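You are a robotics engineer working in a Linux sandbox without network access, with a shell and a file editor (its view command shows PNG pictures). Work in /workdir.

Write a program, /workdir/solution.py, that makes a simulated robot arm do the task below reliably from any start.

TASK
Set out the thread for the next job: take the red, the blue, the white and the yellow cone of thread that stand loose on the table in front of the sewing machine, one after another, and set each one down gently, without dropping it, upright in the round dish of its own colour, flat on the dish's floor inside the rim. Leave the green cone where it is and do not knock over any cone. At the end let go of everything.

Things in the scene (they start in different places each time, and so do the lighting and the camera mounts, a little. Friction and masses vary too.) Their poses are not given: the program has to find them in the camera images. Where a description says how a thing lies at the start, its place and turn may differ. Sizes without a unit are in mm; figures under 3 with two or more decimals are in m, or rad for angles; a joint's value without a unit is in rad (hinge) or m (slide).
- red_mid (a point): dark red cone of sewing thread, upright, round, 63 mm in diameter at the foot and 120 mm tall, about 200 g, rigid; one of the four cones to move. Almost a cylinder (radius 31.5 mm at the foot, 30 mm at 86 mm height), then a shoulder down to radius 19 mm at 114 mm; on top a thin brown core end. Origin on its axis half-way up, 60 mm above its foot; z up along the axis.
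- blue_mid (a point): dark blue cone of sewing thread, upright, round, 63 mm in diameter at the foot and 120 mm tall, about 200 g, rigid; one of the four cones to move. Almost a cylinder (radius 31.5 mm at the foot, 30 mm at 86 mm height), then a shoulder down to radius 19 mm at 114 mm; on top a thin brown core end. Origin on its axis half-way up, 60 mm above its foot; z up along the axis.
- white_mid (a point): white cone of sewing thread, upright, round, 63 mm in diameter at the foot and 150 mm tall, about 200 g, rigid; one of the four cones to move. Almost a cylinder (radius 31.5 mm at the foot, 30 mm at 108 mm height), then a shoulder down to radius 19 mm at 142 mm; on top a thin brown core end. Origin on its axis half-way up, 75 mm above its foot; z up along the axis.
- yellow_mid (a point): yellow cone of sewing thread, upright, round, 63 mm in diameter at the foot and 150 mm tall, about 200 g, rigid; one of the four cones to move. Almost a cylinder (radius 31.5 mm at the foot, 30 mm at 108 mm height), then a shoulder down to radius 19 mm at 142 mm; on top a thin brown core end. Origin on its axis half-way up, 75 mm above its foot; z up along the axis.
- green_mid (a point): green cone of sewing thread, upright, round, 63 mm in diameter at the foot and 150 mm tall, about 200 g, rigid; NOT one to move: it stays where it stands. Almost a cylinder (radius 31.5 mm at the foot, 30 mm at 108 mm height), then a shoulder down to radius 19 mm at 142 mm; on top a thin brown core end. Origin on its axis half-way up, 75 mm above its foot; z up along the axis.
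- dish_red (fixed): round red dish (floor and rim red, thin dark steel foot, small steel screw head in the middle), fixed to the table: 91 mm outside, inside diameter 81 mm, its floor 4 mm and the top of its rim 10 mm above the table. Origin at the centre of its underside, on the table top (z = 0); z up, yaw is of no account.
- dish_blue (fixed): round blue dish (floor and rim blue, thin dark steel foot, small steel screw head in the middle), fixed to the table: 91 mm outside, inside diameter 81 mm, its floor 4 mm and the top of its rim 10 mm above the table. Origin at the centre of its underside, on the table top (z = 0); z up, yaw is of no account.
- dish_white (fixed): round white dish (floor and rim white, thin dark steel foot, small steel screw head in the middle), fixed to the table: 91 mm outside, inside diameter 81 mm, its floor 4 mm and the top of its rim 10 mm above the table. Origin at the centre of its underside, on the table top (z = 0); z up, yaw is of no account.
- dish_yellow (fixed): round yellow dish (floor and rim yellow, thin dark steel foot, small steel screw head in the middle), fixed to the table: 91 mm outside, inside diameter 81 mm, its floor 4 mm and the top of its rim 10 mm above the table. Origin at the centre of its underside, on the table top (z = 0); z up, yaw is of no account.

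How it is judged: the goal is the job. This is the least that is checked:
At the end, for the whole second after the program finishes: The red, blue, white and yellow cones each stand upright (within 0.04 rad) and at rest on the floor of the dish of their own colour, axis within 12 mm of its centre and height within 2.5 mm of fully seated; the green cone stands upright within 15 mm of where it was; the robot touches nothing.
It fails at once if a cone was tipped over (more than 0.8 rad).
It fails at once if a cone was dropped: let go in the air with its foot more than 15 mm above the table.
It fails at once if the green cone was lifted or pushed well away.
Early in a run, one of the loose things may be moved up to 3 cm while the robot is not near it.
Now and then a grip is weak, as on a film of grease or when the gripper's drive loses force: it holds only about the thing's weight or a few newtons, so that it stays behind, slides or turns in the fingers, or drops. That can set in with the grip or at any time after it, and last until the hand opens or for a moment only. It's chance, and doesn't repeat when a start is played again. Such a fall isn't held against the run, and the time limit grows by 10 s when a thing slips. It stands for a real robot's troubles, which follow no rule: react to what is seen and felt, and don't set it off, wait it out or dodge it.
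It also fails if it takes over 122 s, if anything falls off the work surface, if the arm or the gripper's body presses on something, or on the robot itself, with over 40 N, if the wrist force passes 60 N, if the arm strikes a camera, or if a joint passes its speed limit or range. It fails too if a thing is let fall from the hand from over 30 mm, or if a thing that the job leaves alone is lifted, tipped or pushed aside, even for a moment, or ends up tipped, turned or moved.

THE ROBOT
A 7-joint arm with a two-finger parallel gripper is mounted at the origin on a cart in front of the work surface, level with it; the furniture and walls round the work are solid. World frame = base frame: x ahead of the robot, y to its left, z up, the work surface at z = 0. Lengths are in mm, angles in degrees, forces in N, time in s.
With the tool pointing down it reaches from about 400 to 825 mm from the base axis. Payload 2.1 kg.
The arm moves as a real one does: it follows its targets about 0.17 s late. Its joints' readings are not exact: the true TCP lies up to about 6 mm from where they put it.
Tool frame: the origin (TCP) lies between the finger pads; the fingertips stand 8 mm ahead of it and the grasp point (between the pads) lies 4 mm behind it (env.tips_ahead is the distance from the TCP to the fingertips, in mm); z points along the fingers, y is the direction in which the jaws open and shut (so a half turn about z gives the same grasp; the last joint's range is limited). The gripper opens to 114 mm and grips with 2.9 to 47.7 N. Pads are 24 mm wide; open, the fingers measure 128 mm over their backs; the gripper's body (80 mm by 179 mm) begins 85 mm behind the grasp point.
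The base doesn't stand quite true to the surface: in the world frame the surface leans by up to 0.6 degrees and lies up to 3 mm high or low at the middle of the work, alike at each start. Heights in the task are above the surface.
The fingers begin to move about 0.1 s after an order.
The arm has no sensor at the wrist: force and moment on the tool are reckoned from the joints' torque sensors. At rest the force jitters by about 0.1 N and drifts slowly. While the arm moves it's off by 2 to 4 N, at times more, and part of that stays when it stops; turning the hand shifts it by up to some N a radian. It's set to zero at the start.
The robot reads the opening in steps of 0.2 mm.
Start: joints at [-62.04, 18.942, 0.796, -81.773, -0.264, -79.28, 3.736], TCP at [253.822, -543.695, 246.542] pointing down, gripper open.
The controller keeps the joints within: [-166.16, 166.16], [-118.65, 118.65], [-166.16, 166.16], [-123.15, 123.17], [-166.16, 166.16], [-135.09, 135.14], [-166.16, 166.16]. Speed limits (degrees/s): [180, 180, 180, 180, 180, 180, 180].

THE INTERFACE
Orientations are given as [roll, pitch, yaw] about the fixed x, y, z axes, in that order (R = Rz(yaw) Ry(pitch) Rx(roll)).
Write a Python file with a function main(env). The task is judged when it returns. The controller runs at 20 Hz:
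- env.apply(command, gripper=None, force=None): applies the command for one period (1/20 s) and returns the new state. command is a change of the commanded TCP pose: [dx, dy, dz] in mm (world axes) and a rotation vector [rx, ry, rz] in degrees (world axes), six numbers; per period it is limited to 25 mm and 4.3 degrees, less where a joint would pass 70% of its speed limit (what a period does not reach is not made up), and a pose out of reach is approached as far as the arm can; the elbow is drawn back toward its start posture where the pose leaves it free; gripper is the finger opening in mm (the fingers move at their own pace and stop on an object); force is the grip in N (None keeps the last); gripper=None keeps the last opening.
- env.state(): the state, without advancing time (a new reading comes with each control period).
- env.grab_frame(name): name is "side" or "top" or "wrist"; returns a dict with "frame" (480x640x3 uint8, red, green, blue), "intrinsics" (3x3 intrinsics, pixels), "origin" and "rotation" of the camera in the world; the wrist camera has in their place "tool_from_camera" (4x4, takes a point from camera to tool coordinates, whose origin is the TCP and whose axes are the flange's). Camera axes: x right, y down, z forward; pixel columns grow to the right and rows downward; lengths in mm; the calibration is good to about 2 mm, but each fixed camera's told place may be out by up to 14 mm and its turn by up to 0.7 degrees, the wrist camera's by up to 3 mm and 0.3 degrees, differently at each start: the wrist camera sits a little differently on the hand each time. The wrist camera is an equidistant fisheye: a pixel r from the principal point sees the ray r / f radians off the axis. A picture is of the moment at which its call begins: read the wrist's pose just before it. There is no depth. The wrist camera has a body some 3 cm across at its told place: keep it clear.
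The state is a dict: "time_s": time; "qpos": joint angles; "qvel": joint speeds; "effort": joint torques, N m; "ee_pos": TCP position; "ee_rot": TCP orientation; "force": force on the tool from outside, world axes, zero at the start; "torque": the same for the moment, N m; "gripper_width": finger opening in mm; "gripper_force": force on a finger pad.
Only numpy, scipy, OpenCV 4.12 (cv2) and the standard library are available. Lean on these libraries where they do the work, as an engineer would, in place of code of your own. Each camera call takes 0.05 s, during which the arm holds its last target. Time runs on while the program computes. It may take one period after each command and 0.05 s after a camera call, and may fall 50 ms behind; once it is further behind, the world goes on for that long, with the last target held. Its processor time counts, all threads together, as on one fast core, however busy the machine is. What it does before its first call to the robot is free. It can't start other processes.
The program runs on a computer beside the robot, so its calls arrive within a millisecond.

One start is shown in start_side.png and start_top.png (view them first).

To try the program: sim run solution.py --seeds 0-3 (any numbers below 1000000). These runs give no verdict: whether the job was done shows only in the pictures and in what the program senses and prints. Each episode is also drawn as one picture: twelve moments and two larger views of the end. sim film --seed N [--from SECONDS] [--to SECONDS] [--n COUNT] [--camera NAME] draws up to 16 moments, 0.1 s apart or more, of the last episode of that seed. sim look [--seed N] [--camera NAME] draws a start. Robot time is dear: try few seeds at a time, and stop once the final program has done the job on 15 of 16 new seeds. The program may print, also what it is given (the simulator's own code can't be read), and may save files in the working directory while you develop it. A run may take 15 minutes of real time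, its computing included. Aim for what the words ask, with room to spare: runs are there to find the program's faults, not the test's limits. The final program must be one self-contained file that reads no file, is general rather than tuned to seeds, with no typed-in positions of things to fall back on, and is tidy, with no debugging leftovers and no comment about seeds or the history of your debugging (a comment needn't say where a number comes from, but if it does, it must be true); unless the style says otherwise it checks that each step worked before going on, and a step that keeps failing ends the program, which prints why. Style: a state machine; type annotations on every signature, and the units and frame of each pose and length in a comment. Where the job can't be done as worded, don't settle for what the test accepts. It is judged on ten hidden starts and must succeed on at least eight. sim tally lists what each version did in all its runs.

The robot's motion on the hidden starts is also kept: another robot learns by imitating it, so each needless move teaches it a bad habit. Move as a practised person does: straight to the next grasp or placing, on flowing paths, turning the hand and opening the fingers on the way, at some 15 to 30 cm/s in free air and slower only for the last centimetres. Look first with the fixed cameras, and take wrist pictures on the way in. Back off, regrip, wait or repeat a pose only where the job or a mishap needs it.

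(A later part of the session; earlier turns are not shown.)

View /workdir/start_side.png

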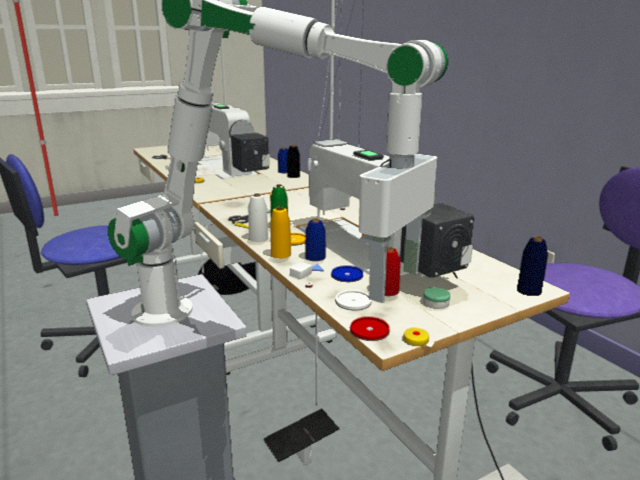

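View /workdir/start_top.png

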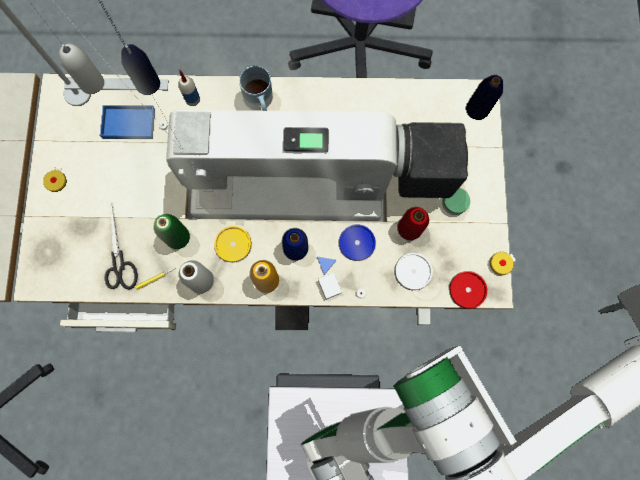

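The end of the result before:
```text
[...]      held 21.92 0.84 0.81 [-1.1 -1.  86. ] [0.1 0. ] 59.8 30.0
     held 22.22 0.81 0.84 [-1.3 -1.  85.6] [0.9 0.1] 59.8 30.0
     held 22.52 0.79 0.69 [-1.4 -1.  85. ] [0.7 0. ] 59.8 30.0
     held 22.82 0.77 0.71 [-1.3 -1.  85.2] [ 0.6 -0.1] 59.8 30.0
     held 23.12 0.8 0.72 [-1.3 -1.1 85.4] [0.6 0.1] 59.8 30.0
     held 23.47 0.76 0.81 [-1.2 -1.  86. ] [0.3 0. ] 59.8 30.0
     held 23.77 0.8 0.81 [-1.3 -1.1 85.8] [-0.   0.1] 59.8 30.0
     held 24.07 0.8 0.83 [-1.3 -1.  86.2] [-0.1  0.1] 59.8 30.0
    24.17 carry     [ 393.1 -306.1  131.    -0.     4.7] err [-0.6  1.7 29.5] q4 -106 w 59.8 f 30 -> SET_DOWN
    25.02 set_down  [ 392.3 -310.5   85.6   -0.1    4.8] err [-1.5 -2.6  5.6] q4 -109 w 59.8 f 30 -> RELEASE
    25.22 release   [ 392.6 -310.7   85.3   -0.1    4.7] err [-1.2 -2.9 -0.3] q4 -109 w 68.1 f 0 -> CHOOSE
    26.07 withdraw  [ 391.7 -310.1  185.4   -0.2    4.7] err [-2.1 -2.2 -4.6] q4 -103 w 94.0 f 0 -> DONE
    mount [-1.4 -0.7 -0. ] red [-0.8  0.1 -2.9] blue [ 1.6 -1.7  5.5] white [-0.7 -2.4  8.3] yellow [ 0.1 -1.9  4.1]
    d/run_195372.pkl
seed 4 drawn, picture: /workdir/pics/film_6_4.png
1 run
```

```bash
cd /workdir; cat > lg.py <<'E'
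import pickle,sys,numpy as np,cv2
np.set_printoptions(precision=1,suppress=True,linewidth=200)
L,F=pickle.load(open(sys.argv[1],'rb'));c=np.array([253.822,-543.695,246.542])
rs=[tuple(map(float,a.split('-'))) for a in sys.argv[2:]]
for cmd,g,s in L:
    c=c+cmd[:3]
    if any(a<=s['time_s']<=b for a,b in rs): print('%.2f'%s['time_s'],c,s['ee_pos'],s['force'],g,'%.1f %.1f'%(s['gripper_width'],s['gripper_force']))
E
cat > fr.py <<'E'
import pickle,sys,numpy as np,cv2
L,F=pickle.load(open(sys.argv[1],'rb'));I=[]
for t in map(float,sys.argv[2:]):
    n,s,f=min(F,key=lambda x:abs(x[1]['time_s']-t));im=f['frame'][...,::-1].copy();cv2.putText(im,'%.2f'%s['time_s'],(5,470),0,.8,(0,255,255),2);I.append(im)
while len(I)%3:I.append(I[0]*0)
cv2.imwrite('m.png',np.vstack([np.hstack(I[i:i+3]) for i in range(0,len(I),3)]))
E
python3 lg.py d/run_195372.pkl 4.4-7.5 11-11.9 13.8-15.1; python3 fr.py d/run_195372.pkl 4.2 5.27 5.62 5.97 11.62 13.57 16.92 19.07 24.07
```

View /workdir/m.png

View /workdir/pics/film_6_4.png

```text
4.42 [462.5 210.5  97.9] [464.  201.7 134.3] [ 5.7 -0.4  1.4] 94.0 94.0 0.0
4.47 [461.1 213.4  90.4] [464.1 203.5 123.1] [ 4.9 -0.8  0.8] 94.0 94.0 0.0
4.52 [459.6 216.2  84.4] [464.1 204.7 113. ] [ 4.4 -1.3  0.5] 94.0 94.0 0.0
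4.57 [458.3 218.5  80. ] [463.7 206.5 104.1] [ 4.9 -1.4  1. ] 94.0 94.0 0.0
4.62 [457.4 220.1  76.9] [462.3 210.   96.5] [ 5.4 -1.6  0.4] 94.0 94.0 0.0
4.67 [456.8 221.2  74.9] [461.  213.2  90.3] [ 5.4 -1.1  0.2] 94.0 94.0 0.0
4.72 [456.5 221.7  73.8] [459.8 215.9  85.3] [ 5.6 -1.3  0. ] 94.0 94.0 0.0
4.77 [456.4 221.9  73.5] [458.5 218.3  81.5] [ 5.4 -2.5  0.6] 94.0 94.0 0.0
4.82 [456.4 221.9  73.5] [457.5 220.3  78.7] [ 5.9 -2.   0.8] 40.0 94.0 0.0
4.92 [456.4 221.9  73.5] [456.8 222.   75.8] [ 6.5 -0.6  0.6] 40.0 91.0 0.0
4.97 [456.4 221.9  73.5] [456.6 221.5  74.9] [ 5.4 -1.2  0.6] 40.0 85.7 0.0
5.02 [456.4 221.9  73.5] [456.4 220.9  74.2] [ 6.  -0.5  0.1] 40.0 79.4 0.0
5.07 [456.4 221.9  73.5] [456.1 220.3  73.5] [ 5.4 -0.4  0.2] 40.0 72.8 0.0
5.12 [456.4 221.9  73.5] [455.9 220.2  73. ] [4.9 1.4 0. ] 40.0 66.1 0.7
5.17 [456.4 221.9  73.5] [455.7 220.5  72.9] [ 5.7 -0.1  0.9] 40.0 59.6 20.5
5.22 [456.4 221.9  73.5] [455.6 220.6  73. ] [ 6.2 -1.2  1.1] 40.0 59.2 30.0
5.27 [456.4 221.9  74.6] [455.7 220.6  73. ] [ 5.5 -1.   1.5] 40.0 59.2 30.0
5.37 [456.4 221.9  82.7] [455.7 220.5  73.1] [ 6.2 -0.8 -1.5] 40.0 59.2 30.0
5.42 [456.  222.5  89.2] [455.2 220.3  73.9] [ 6.  -0.2 -1.8] 40.0 59.0 30.0
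5.47 [454.8 224.5  96. ] [454.4 220.3  76.1] [ 5.9 -0.4 -3.1] 40.0 59.0 30.0
5.52 [452.5 228.3 102.8] [453.6 220.5  80.5] [ 5.9 -1.5 -3.9] 40.0 58.8 30.0
5.57 [449.2 233.8 108.6] [452.8 221.4  86.6] [ 5.8 -1.  -4.1] 40.0 58.3 30.0
5.62 [444.8 241.1 112.3] [451.6 223.8  93.1] [ 5.  -2.1 -3.5] 40.0 57.3 29.9
5.72 [433.3 260.3 114.2] [455.  230.1 110.2] [ 6.5 -4.9 11.1] 40.0 42.8 16.7
5.77 [427.  270.7 114.1] [451.6 235.  113.3] [ 6.7 -6.2  8.9] 40.0 41.2 14.0
5.82 [421.  280.7 114. ] [446.9 243.1 115.8] [ 6.3 -6.4 12.5] 40.0 40.6 14.9
5.87 [415.2 290.4 113.9] [441.8 252.6 117.6] [ 8.2 -5.9  9.7] 40.0 40.4 17.0
5.92 [409.8 299.2 113.4] [435.3 262.3 117.8] [ 6.3 -5.7  9.2] 40.0 40.4 17.7
5.97 [405.4 306.6 111.8] [429.3 272.7 117.9] [ 7.6 -4.7  8.1] 40.0 40.4 17.1
6.07 [399.6 316.2 105.2] [417.9 289.4 118.6] [ 5.3 -7.5 14.8] 40.0 40.2 11.6
6.12 [398.  318.8 100.6] [416.  297.5 119.1] [ 5.4 -4.5 19.5] 40.0 40.2 7.6
6.17 [397.3 320.   95.8] [413.  306.5 118.8] [ 3.4 -3.3 25.2] 40.0 40.0 9.6
6.22 [397.1 320.4  91.2] [410.2 317.7 117.8] [ 3.6 -1.2 23.8] 40.0 40.0 8.3
6.27 [397.  320.4  87.6] [404.5 332.7 113.5] [-0.7  9.8 19.5] 40.0 40.0 8.3
6.32 [397.  320.4  85.1] [399.8 331.1 105.8] [ 3.5 -0.4  0.6] 40.0 40.0 0.0
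6.37 [397.  320.5  83.6] [397.  324.7  98.3] [ 3.3 -0.7 -0.2] 40.0 40.0 0.0
6.42 [397.  320.5  82.6] [398.8 322.3  93.8] [ 5.4 -1.2  0.9] 40.0 40.0 0.0
6.47 [397.  320.5  81.8] [399.5 320.4  90.1] [ 5.5 -0.9 -0.4] 40.0 40.0 0.0
6.52 [397.  320.5  81. ] [398.5 320.2  87.3] [ 5.  -1.   1.1] 40.0 40.0 0.0
6.57 [397.  320.5  80.2] [398.2 320.3  85.3] [ 5.1 -0.4  1.7] 40.0 40.0 0.0
6.62 [397.  320.5  79.4] [398.  320.3  83.7] [ 5.5 -1.8  1.6] 40.0 40.0 0.0
6.67 [397.  320.5  78.6] [397.8 320.2  82.3] [ 5.9 -1.8  1. ] 40.0 40.0 0.0
6.72 [397.  320.5  77.8] [397.7 320.2  81.1] [ 6.3 -2.   0.5] 40.0 40.0 0.0
6.77 [397.  320.5  77. ] [397.5 320.2  80.1] [ 6.6 -1.7  1.1] 40.0 40.0 0.0
6.82 [397.  320.5  76.2] [397.4 320.3  79.1] [ 6.5 -1.2  0.9] 40.0 40.0 0.0
6.87 [397.  320.5  75.4] [397.3 320.3  78.2] [ 6.5 -1.7  0.7] 40.0 40.0 0.0
6.92 [397.  320.5  74.6] [397.2 320.3  77.3] [ 6.4 -1.8  1.1] 40.0 40.0 0.0
6.97 [397.  320.5  73.8] [397.2 320.4  76.5] [ 6.3 -2.2  0.5] 40.0 40.0 0.0
7.02 [397.  320.5  73. ] [397.1 320.5  75.6] [ 5.8 -1.8  1.1] 40.0 40.0 0.0
7.07 [397.  320.5  72.2] [397.  320.6  74.8] [ 5.7 -1.9  1.2] 40.0 40.0 0.0
7.12 [397.  320.5  71.4] [396.8 320.8  73.9] [ 6.  -1.9  0.9] 40.0 40.0 0.0
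7.17 [397.  320.5  70.6] [396.6 321.2  73.1] [ 6.4 -1.7  0.8] 40.0 40.0 0.0
7.22 [397.  320.5  69.8] [396.2 321.7  72.3] [ 6.6 -1.9  0.9] 40.0 40.0 0.0
7.27 [397.  320.5  69. ] [395.8 322.4  71.5] [ 6.5 -1.8  1.2] 40.0 40.0 0.0
7.32 [397.  320.5  68.4] [395.6 323.   70.7] [ 6.7 -1.5  1. ] 40.0 40.0 0.0
7.37 [397.  320.5  67.8] [395.3 322.8  70.1] [ 6.7 -1.4  3.4] 40.0 40.0 1.1
7.42 [397.  320.5  67.4] [395.2 322.4  69.7] [ 4.7 -1.2  6.4] 40.0 40.0 3.0
7.47 [397.  320.5  71.7] [395.  322.1  69.4] [ 4.1 -1.4  8.5] 94.0 40.0 4.2
11.02 [ 491.2 -235.9   75.4] [ 493.  -235.6   93.5] [ 5.1 -1.8  0.9] 94.0 94.0 0.0
11.07 [ 491.2 -235.9   74.1] [ 492.9 -235.9   87.7] [ 5.2 -1.3  0.4] 94.0 94.0 0.0
11.12 [ 491.2 -235.9   73.8] [ 492.7 -235.9   83.2] [ 4.3 -1.   0.9] 94.0 94.0 0.0
11.17 [ 491.2 -235.9   73.8] [ 492.4 -235.8   79.9] [ 4.9 -0.6  1.1] 40.0 94.0 0.0
11.27 [ 491.2 -235.9   73.8] [ 492.2 -235.6   76.4] [ 4.8 -0.7  1.1] 40.0 91.0 0.0
11.32 [ 491.2 -235.9   73.8] [ 492.  -235.7   75.6] [ 4.4 -0.6  1. ] 40.0 85.7 0.0
11.37 [ 491.2 -235.9   73.8] [ 491.9 -235.8   75. ] [ 4.3 -0.5  1.8] 40.0 79.4 0.0
11.42 [ 491.2 -235.9   73.8] [ 491.7 -235.8   74.5] [ 4.1 -0.3  1.3] 40.0 72.8 0.0
11.47 [ 491.2 -235.9   73.8] [ 491.5 -235.9   73.9] [ 4.8 -0.8  1.9] 40.0 66.1 0.0
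11.52 [ 491.2 -235.9   73.8] [ 491.3 -235.2   73.5] [4.4 1.2 2.7] 40.0 59.4 0.7
11.57 [ 491.2 -235.9   73.8] [ 491.6 -235.1   73.4] [ 3.  -1.   5.6] 40.0 58.1 30.0
11.62 [ 491.2 -235.9   74.8] [ 491.8 -235.2   73.5] [ 3.6 -0.8  5.1] 40.0 58.1 30.0
11.72 [ 491.2 -235.9   83. ] [ 491.7 -235.2   73.5] [ 5.4 -0.6  1.3] 40.0 58.1 30.0
11.77 [ 491.2 -235.5   90. ] [ 491.1 -235.    73.9] [ 6.1 -1.2 -3.4] 40.0 58.1 29.9
11.82 [ 491.2 -234.1   98.7] [ 489.1 -234.2   76.1] [ 6.  -1.5 -3.4] 40.0 58.1 29.9
11.87 [ 491.3 -231.5  109.1] [ 487.3 -233.5   80.3] [ 5.1 -1.2 -4.8] 40.0 58.1 29.9
13.82 [495.2  80.6 110.9] [496.4  66.9 146.5] [ 5.7 -2.5 -2.4] 40.0 58.1 29.9
13.87 [495.3  82.2 102.8] [496.3  71.6 135.7] [ 4.6 -1.5 -3.4] 40.0 58.1 29.9
13.92 [495.3  82.9  96.1] [496.3  75.9 125.7] [ 6.1 -0.8 -1.9] 40.0 58.1 29.9
13.97 [495.3  83.   90.9] [496.2  78.5 116.7] [ 5.  -1.  -2.9] 40.0 58.1 29.9
14.02 [495.3  83.   87. ] [496.1  80.5 108.7] [ 5.1 -1.7 -0.5] 40.0 58.1 29.9
14.07 [495.3  83.   84.3] [496.   82.4 102. ] [ 5.3 -1.1 -2.3] 40.0 58.1 29.9
14.12 [495.3  83.   82.5] [496.   83.3  96.4] [ 5.1 -0.9 -2.2] 40.0 58.1 29.9
14.17 [495.3  83.   81.4] [495.9  83.4  91.9] [ 5.6 -1.2 -2.7] 40.0 58.1 29.9
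14.22 [495.3  83.   80.6] [495.8  83.3  88.4] [ 5.3 -0.2 -2.8] 40.0 58.1 29.9
14.27 [495.3  83.   79.8] [495.8  83.2  85.8] [ 5.2 -0.2 -2.7] 40.0 58.1 29.9
14.32 [495.3  83.   79. ] [495.8  83.   83.9] [ 5.1 -0.6 -2.3] 40.0 58.1 29.9
14.37 [495.3  83.   78.2] [495.8  82.9  82.4] [ 5.1 -0.7 -1.5] 40.0 58.1 29.9
14.42 [495.3  83.   77.4] [495.8  82.8  81.1] [ 5.5 -0.5 -2.2] 40.0 58.1 29.9
14.47 [495.3  83.   76.6] [495.7  82.8  80. ] [ 5.3 -0.8 -1.9] 40.0 58.1 29.9
14.52 [495.3  83.   75.8] [495.6  82.9  78.9] [ 5.2 -0.4 -1.4] 40.0 58.1 29.9
14.57 [495.3  83.   75. ] [495.6  82.9  78. ] [ 5.4 -1.2 -1.1] 40.0 58.1 29.9
14.62 [495.3  83.   74.2] [495.7  82.9  77.2] [ 5.  -1.1  4.6] 40.0 58.1 30.0
14.67 [495.3  83.   79.2] [496.   82.9  77.1] [ 4.  -0.6  6.3] 94.0 58.1 30.0
14.72 [495.3  83.   79.2] [496.1  82.9  77.1] [ 4.7 -1.   4.9] 94.0 58.1 30.0
14.77 [495.3  83.   79.2] [495.3  82.9  76.8] [ 5.1 -1.   1. ] 94.0 61.0 0.0
14.82 [495.3  83.   79.2] [494.8  82.7  76.9] [ 6.  -1.3  1.5] 94.0 66.5 0.0
14.87 [495.3  83.   80.2] [493.9  82.5  76.8] [ 5.3 -1.   0.7] 94.0 72.8 0.0
14.97 [495.3  83.   88.4] [493.6  82.5  77.2] [ 6.1 -1.7  0.2] 94.0 86.1 0.0
15.02 [495.   83.2  95.4] [493.3  82.4  78.6] [ 5.1 -2.2 -0.8] 94.0 91.2 0.0
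15.07 [494.1  83.9 104.4] [493.4  82.2  82.3] [ 5.2 -2.  -1. ] 94.0 93.0 0.0
```

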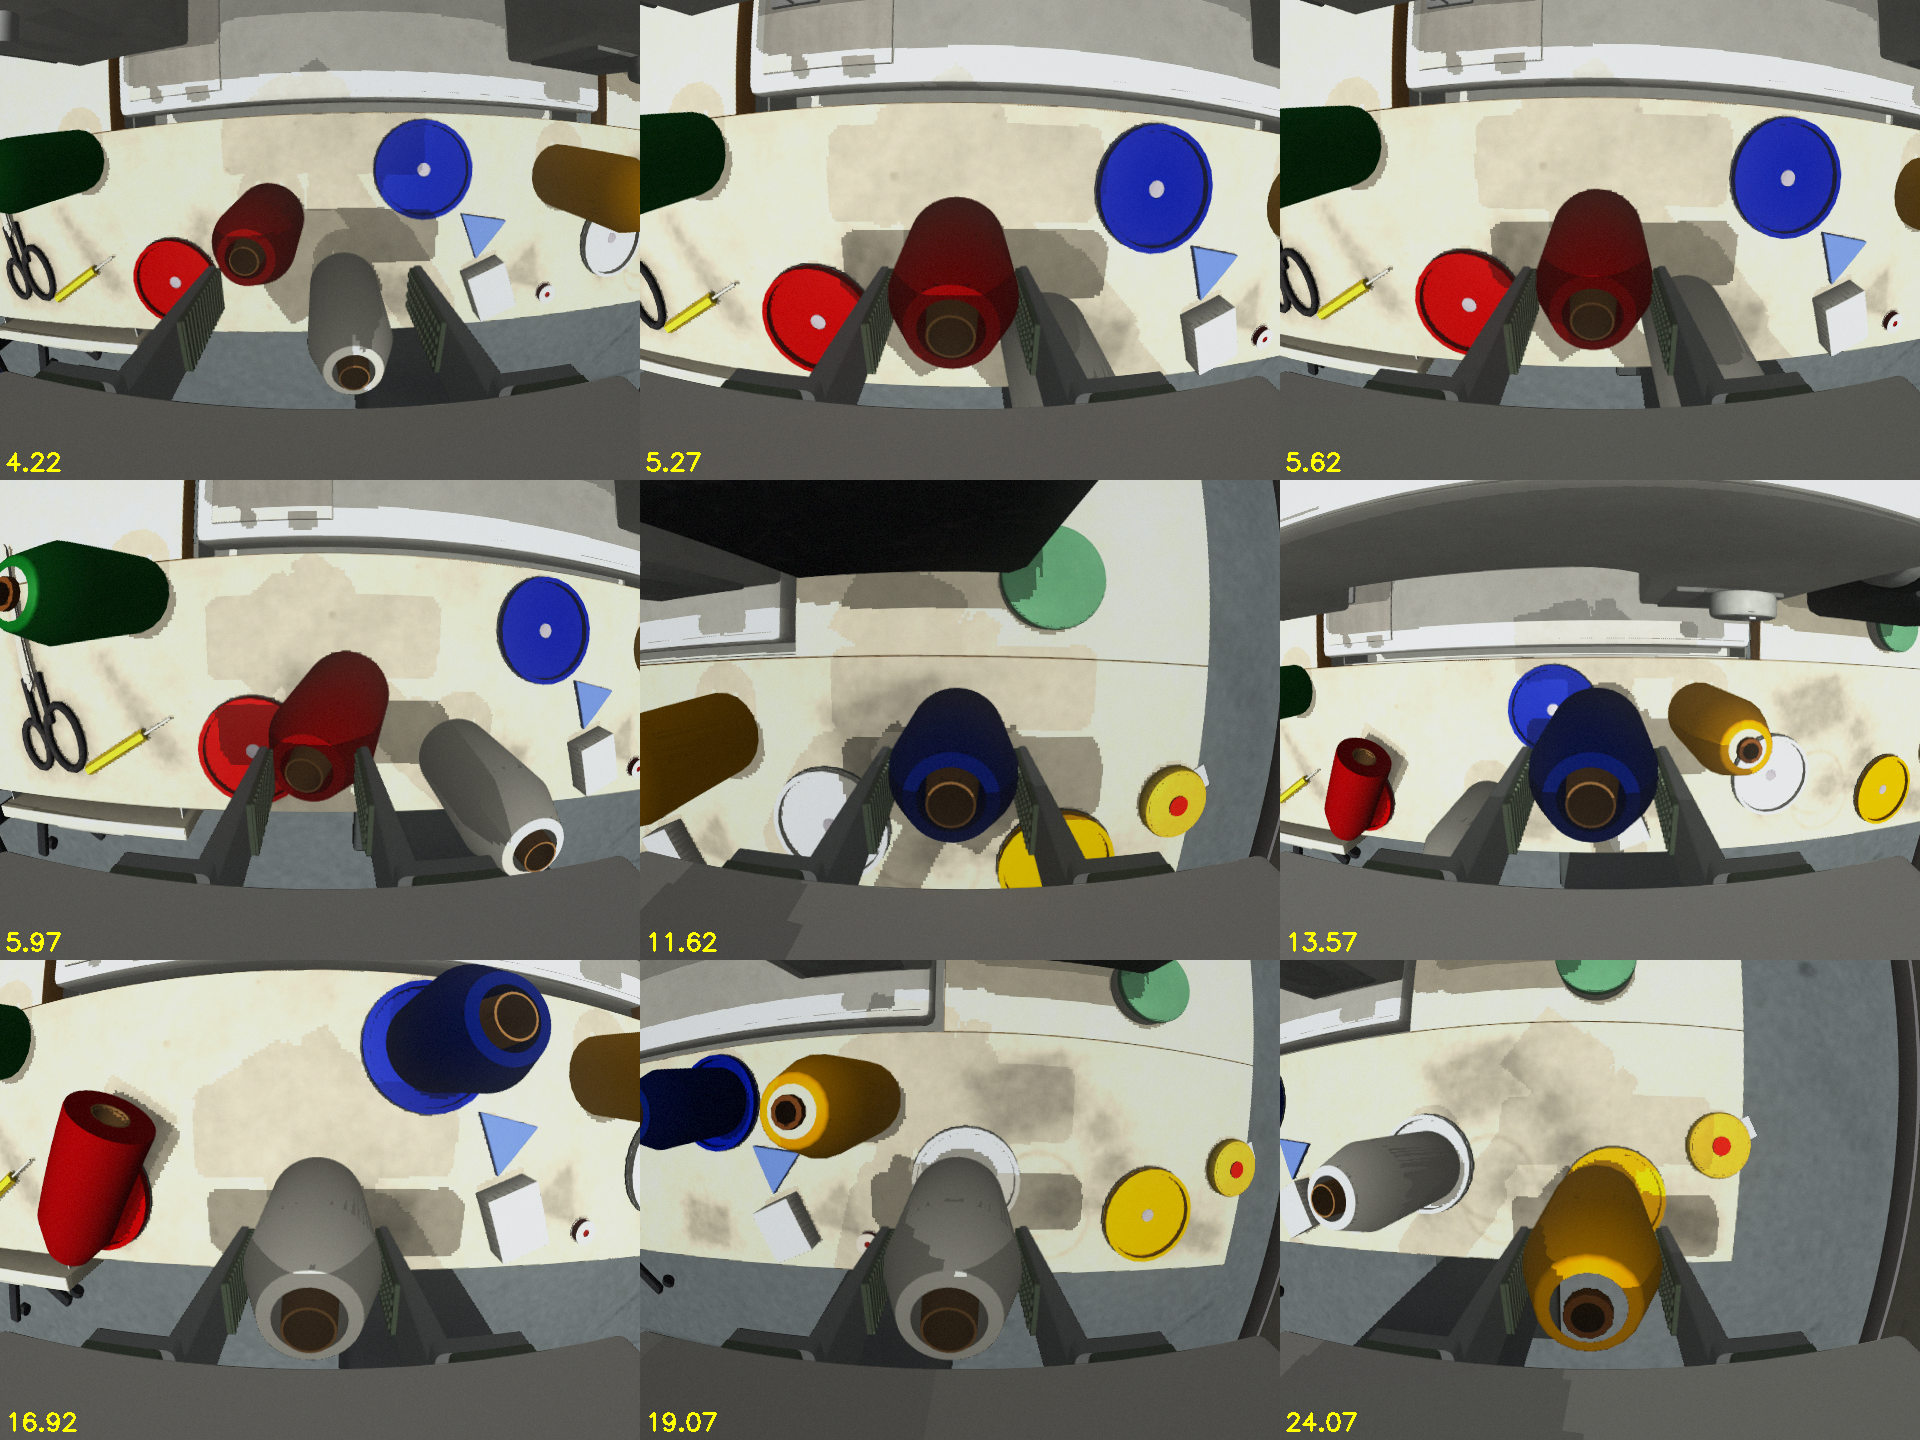

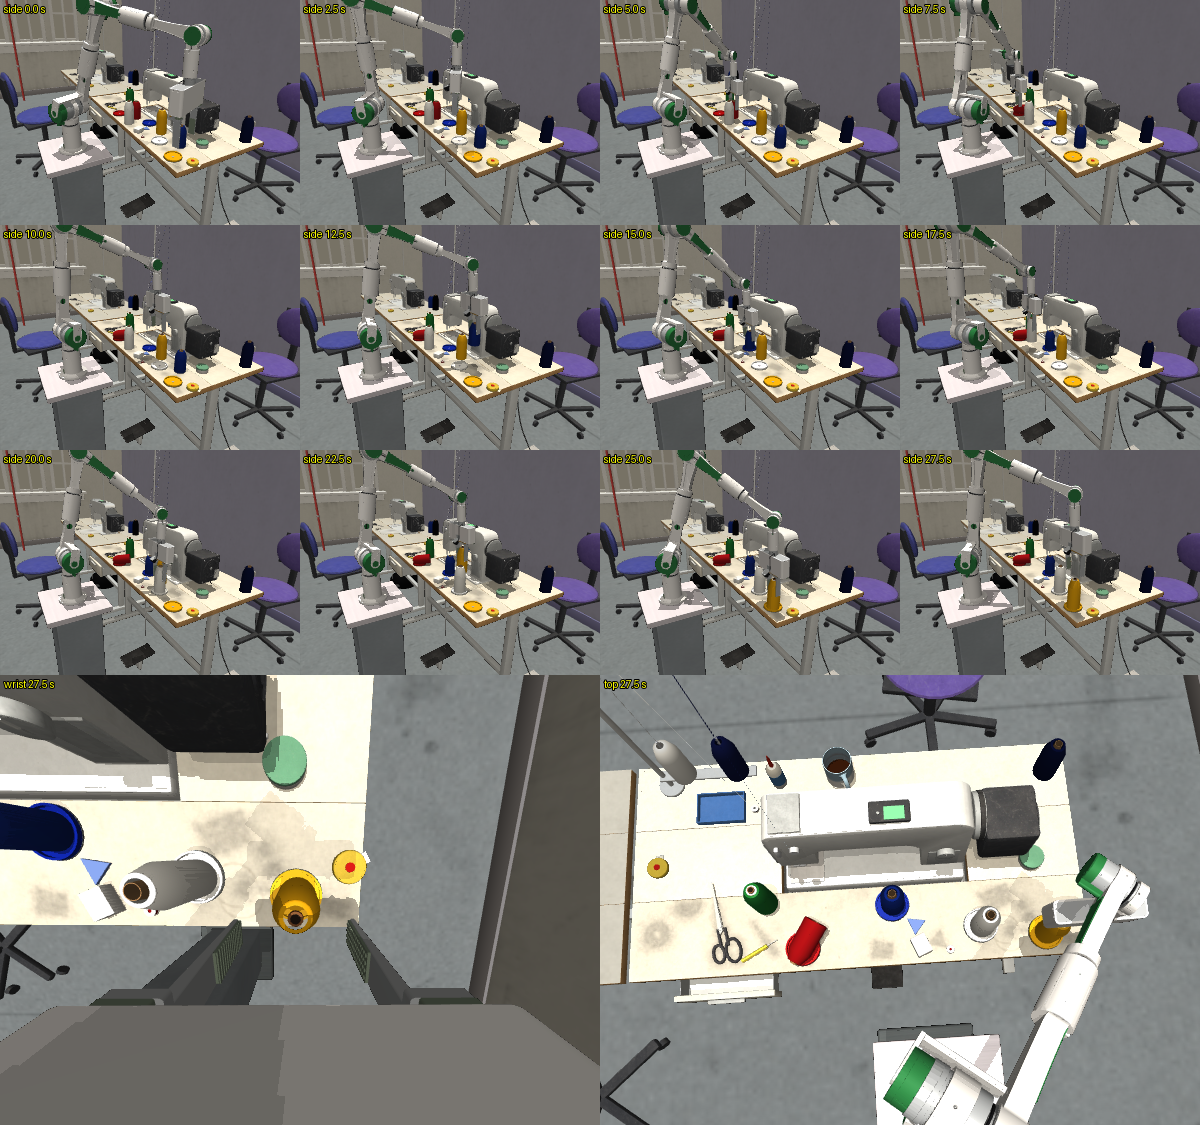

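```bash
cd /workdir; cat > replay.py <<'E'
import sys;exec(open('solution.py').read())
import pickle,time
cv2.setNumThreads(1)
np.set_printoptions(precision=1,suppress=True,linewidth=200)
L,F=pickle.load(open(sys.argv[1],'rb'));name=sys.argv[2];t0,t1=map(float,sys.argv[3:5])
sc=Scene();sc.survey(fixed_view(F[0][2]));me=find_mount_error(F[1][2],F[1][1])
for m in('search','fit'):
    def w(f,m=m):
        def g(s,t,*a,**k):
            r=f(s,t,*a,**k)
            if t.name==name and T>=t0:print('  %.2f'%T,m,r.pos,round(r.score,2),'col',s.colour_match(t.colour,t.coloured(s.origin-r.pos),r.pos[None],s.clear),'est',t.pos)
            return r
        return g
    setattr(View,m,w(getattr(View,m)))
for n,s,f in F[1:]:
    T=s['time_s']
    if n=='wrist' and T<t1:
        v=wrist_view(f,s,me)
        for t in sc.things: sc.sight(v,t,None)
        sc.align()
E
python3 replay.py d/run_195372.pkl "red cone" 0 5.3
```

```text
  1.52 search [468.9 203.2   0. ] 0.0 col [0.] est [468.9 203.2   0. ]
  1.52 search [468.9 203.2   0. ] 0.0 col [0.] est [468.9 203.2   0. ]
  1.82 search [468.2 202.5   0. ] 0.0 col [0.] est [468.2 202.5   0. ]
  1.82 search [468.2 202.5   0. ] 0.0 col [0.] est [468.2 202.5   0. ]
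  2.17 search [469.7 206.3   0. ] 0.47 col [1.] est [469.7 203.3   0. ]
  2.17 search [469.7 205.8   0. ] 0.47 col [1.] est [469.7 203.3   0. ]
  2.52 search [468.  203.8   0. ] 0.71 col [1.] est [469.5 203.8   0. ]
  2.52 search [469.5 201.3   0. ] 0.7 col [1.] est [469.5 203.8   0. ]
  2.52 fit [469.5 201.3   0. ] 0.0 col [1.] est [469.5 203.8   0. ]
  2.87 search [470.7 207.    0. ] 0.89 col [1.] est [469.2 204.    0. ]
  2.87 search [469.2 209.    0. ] 0.89 col [1.] est [469.2 204.    0. ]
  2.87 fit [468.2 209.6  -1.7] 0.98 col [1.] est [469.2 204.    0. ]
  3.17 search [468.1 204.6  -0. ] 0.84 col [1.] est [468.1 207.6  -0. ]
  3.17 fit [467.7 210.7  -3.6] 0.94 col [1.] est [468.1 207.6  -0. ]
  3.52 search [467.8 204.9  -0.3] 0.88 col [1.] est [467.8 207.9  -0.3]
  3.52 fit [467.  210.3  -4.4] 0.95 col [1.] est [467.8 207.9  -0.3]
  3.87 search [467.5 208.1  -0.6] 0.95 col [1.] est [467.5 208.1  -0.6]
  3.87 fit [466.5 209.5  -4.3] 0.92 col [1.] est [467.5 208.1  -0.6]
  4.22 search [461.3 214.3  -1. ] 0.19 col [0.6] est [467.3 208.3  -1. ]
  4.22 search [459.8 223.3  -1. ] 0.88 col [1.] est [467.3 208.3  -1. ]
  4.22 fit [457.5 224.8  -4. ] 0.89 col [1.] est [467.3 208.3  -1. ]
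  5.27 search [458.1 221.4  -1.5] 0.81 col [1.] est [458.1 224.4  -1.5]
  5.27 fit [457.6 221.2  -3.5] 0.88 col [1.] est [458.1 224.4  -1.5]
```

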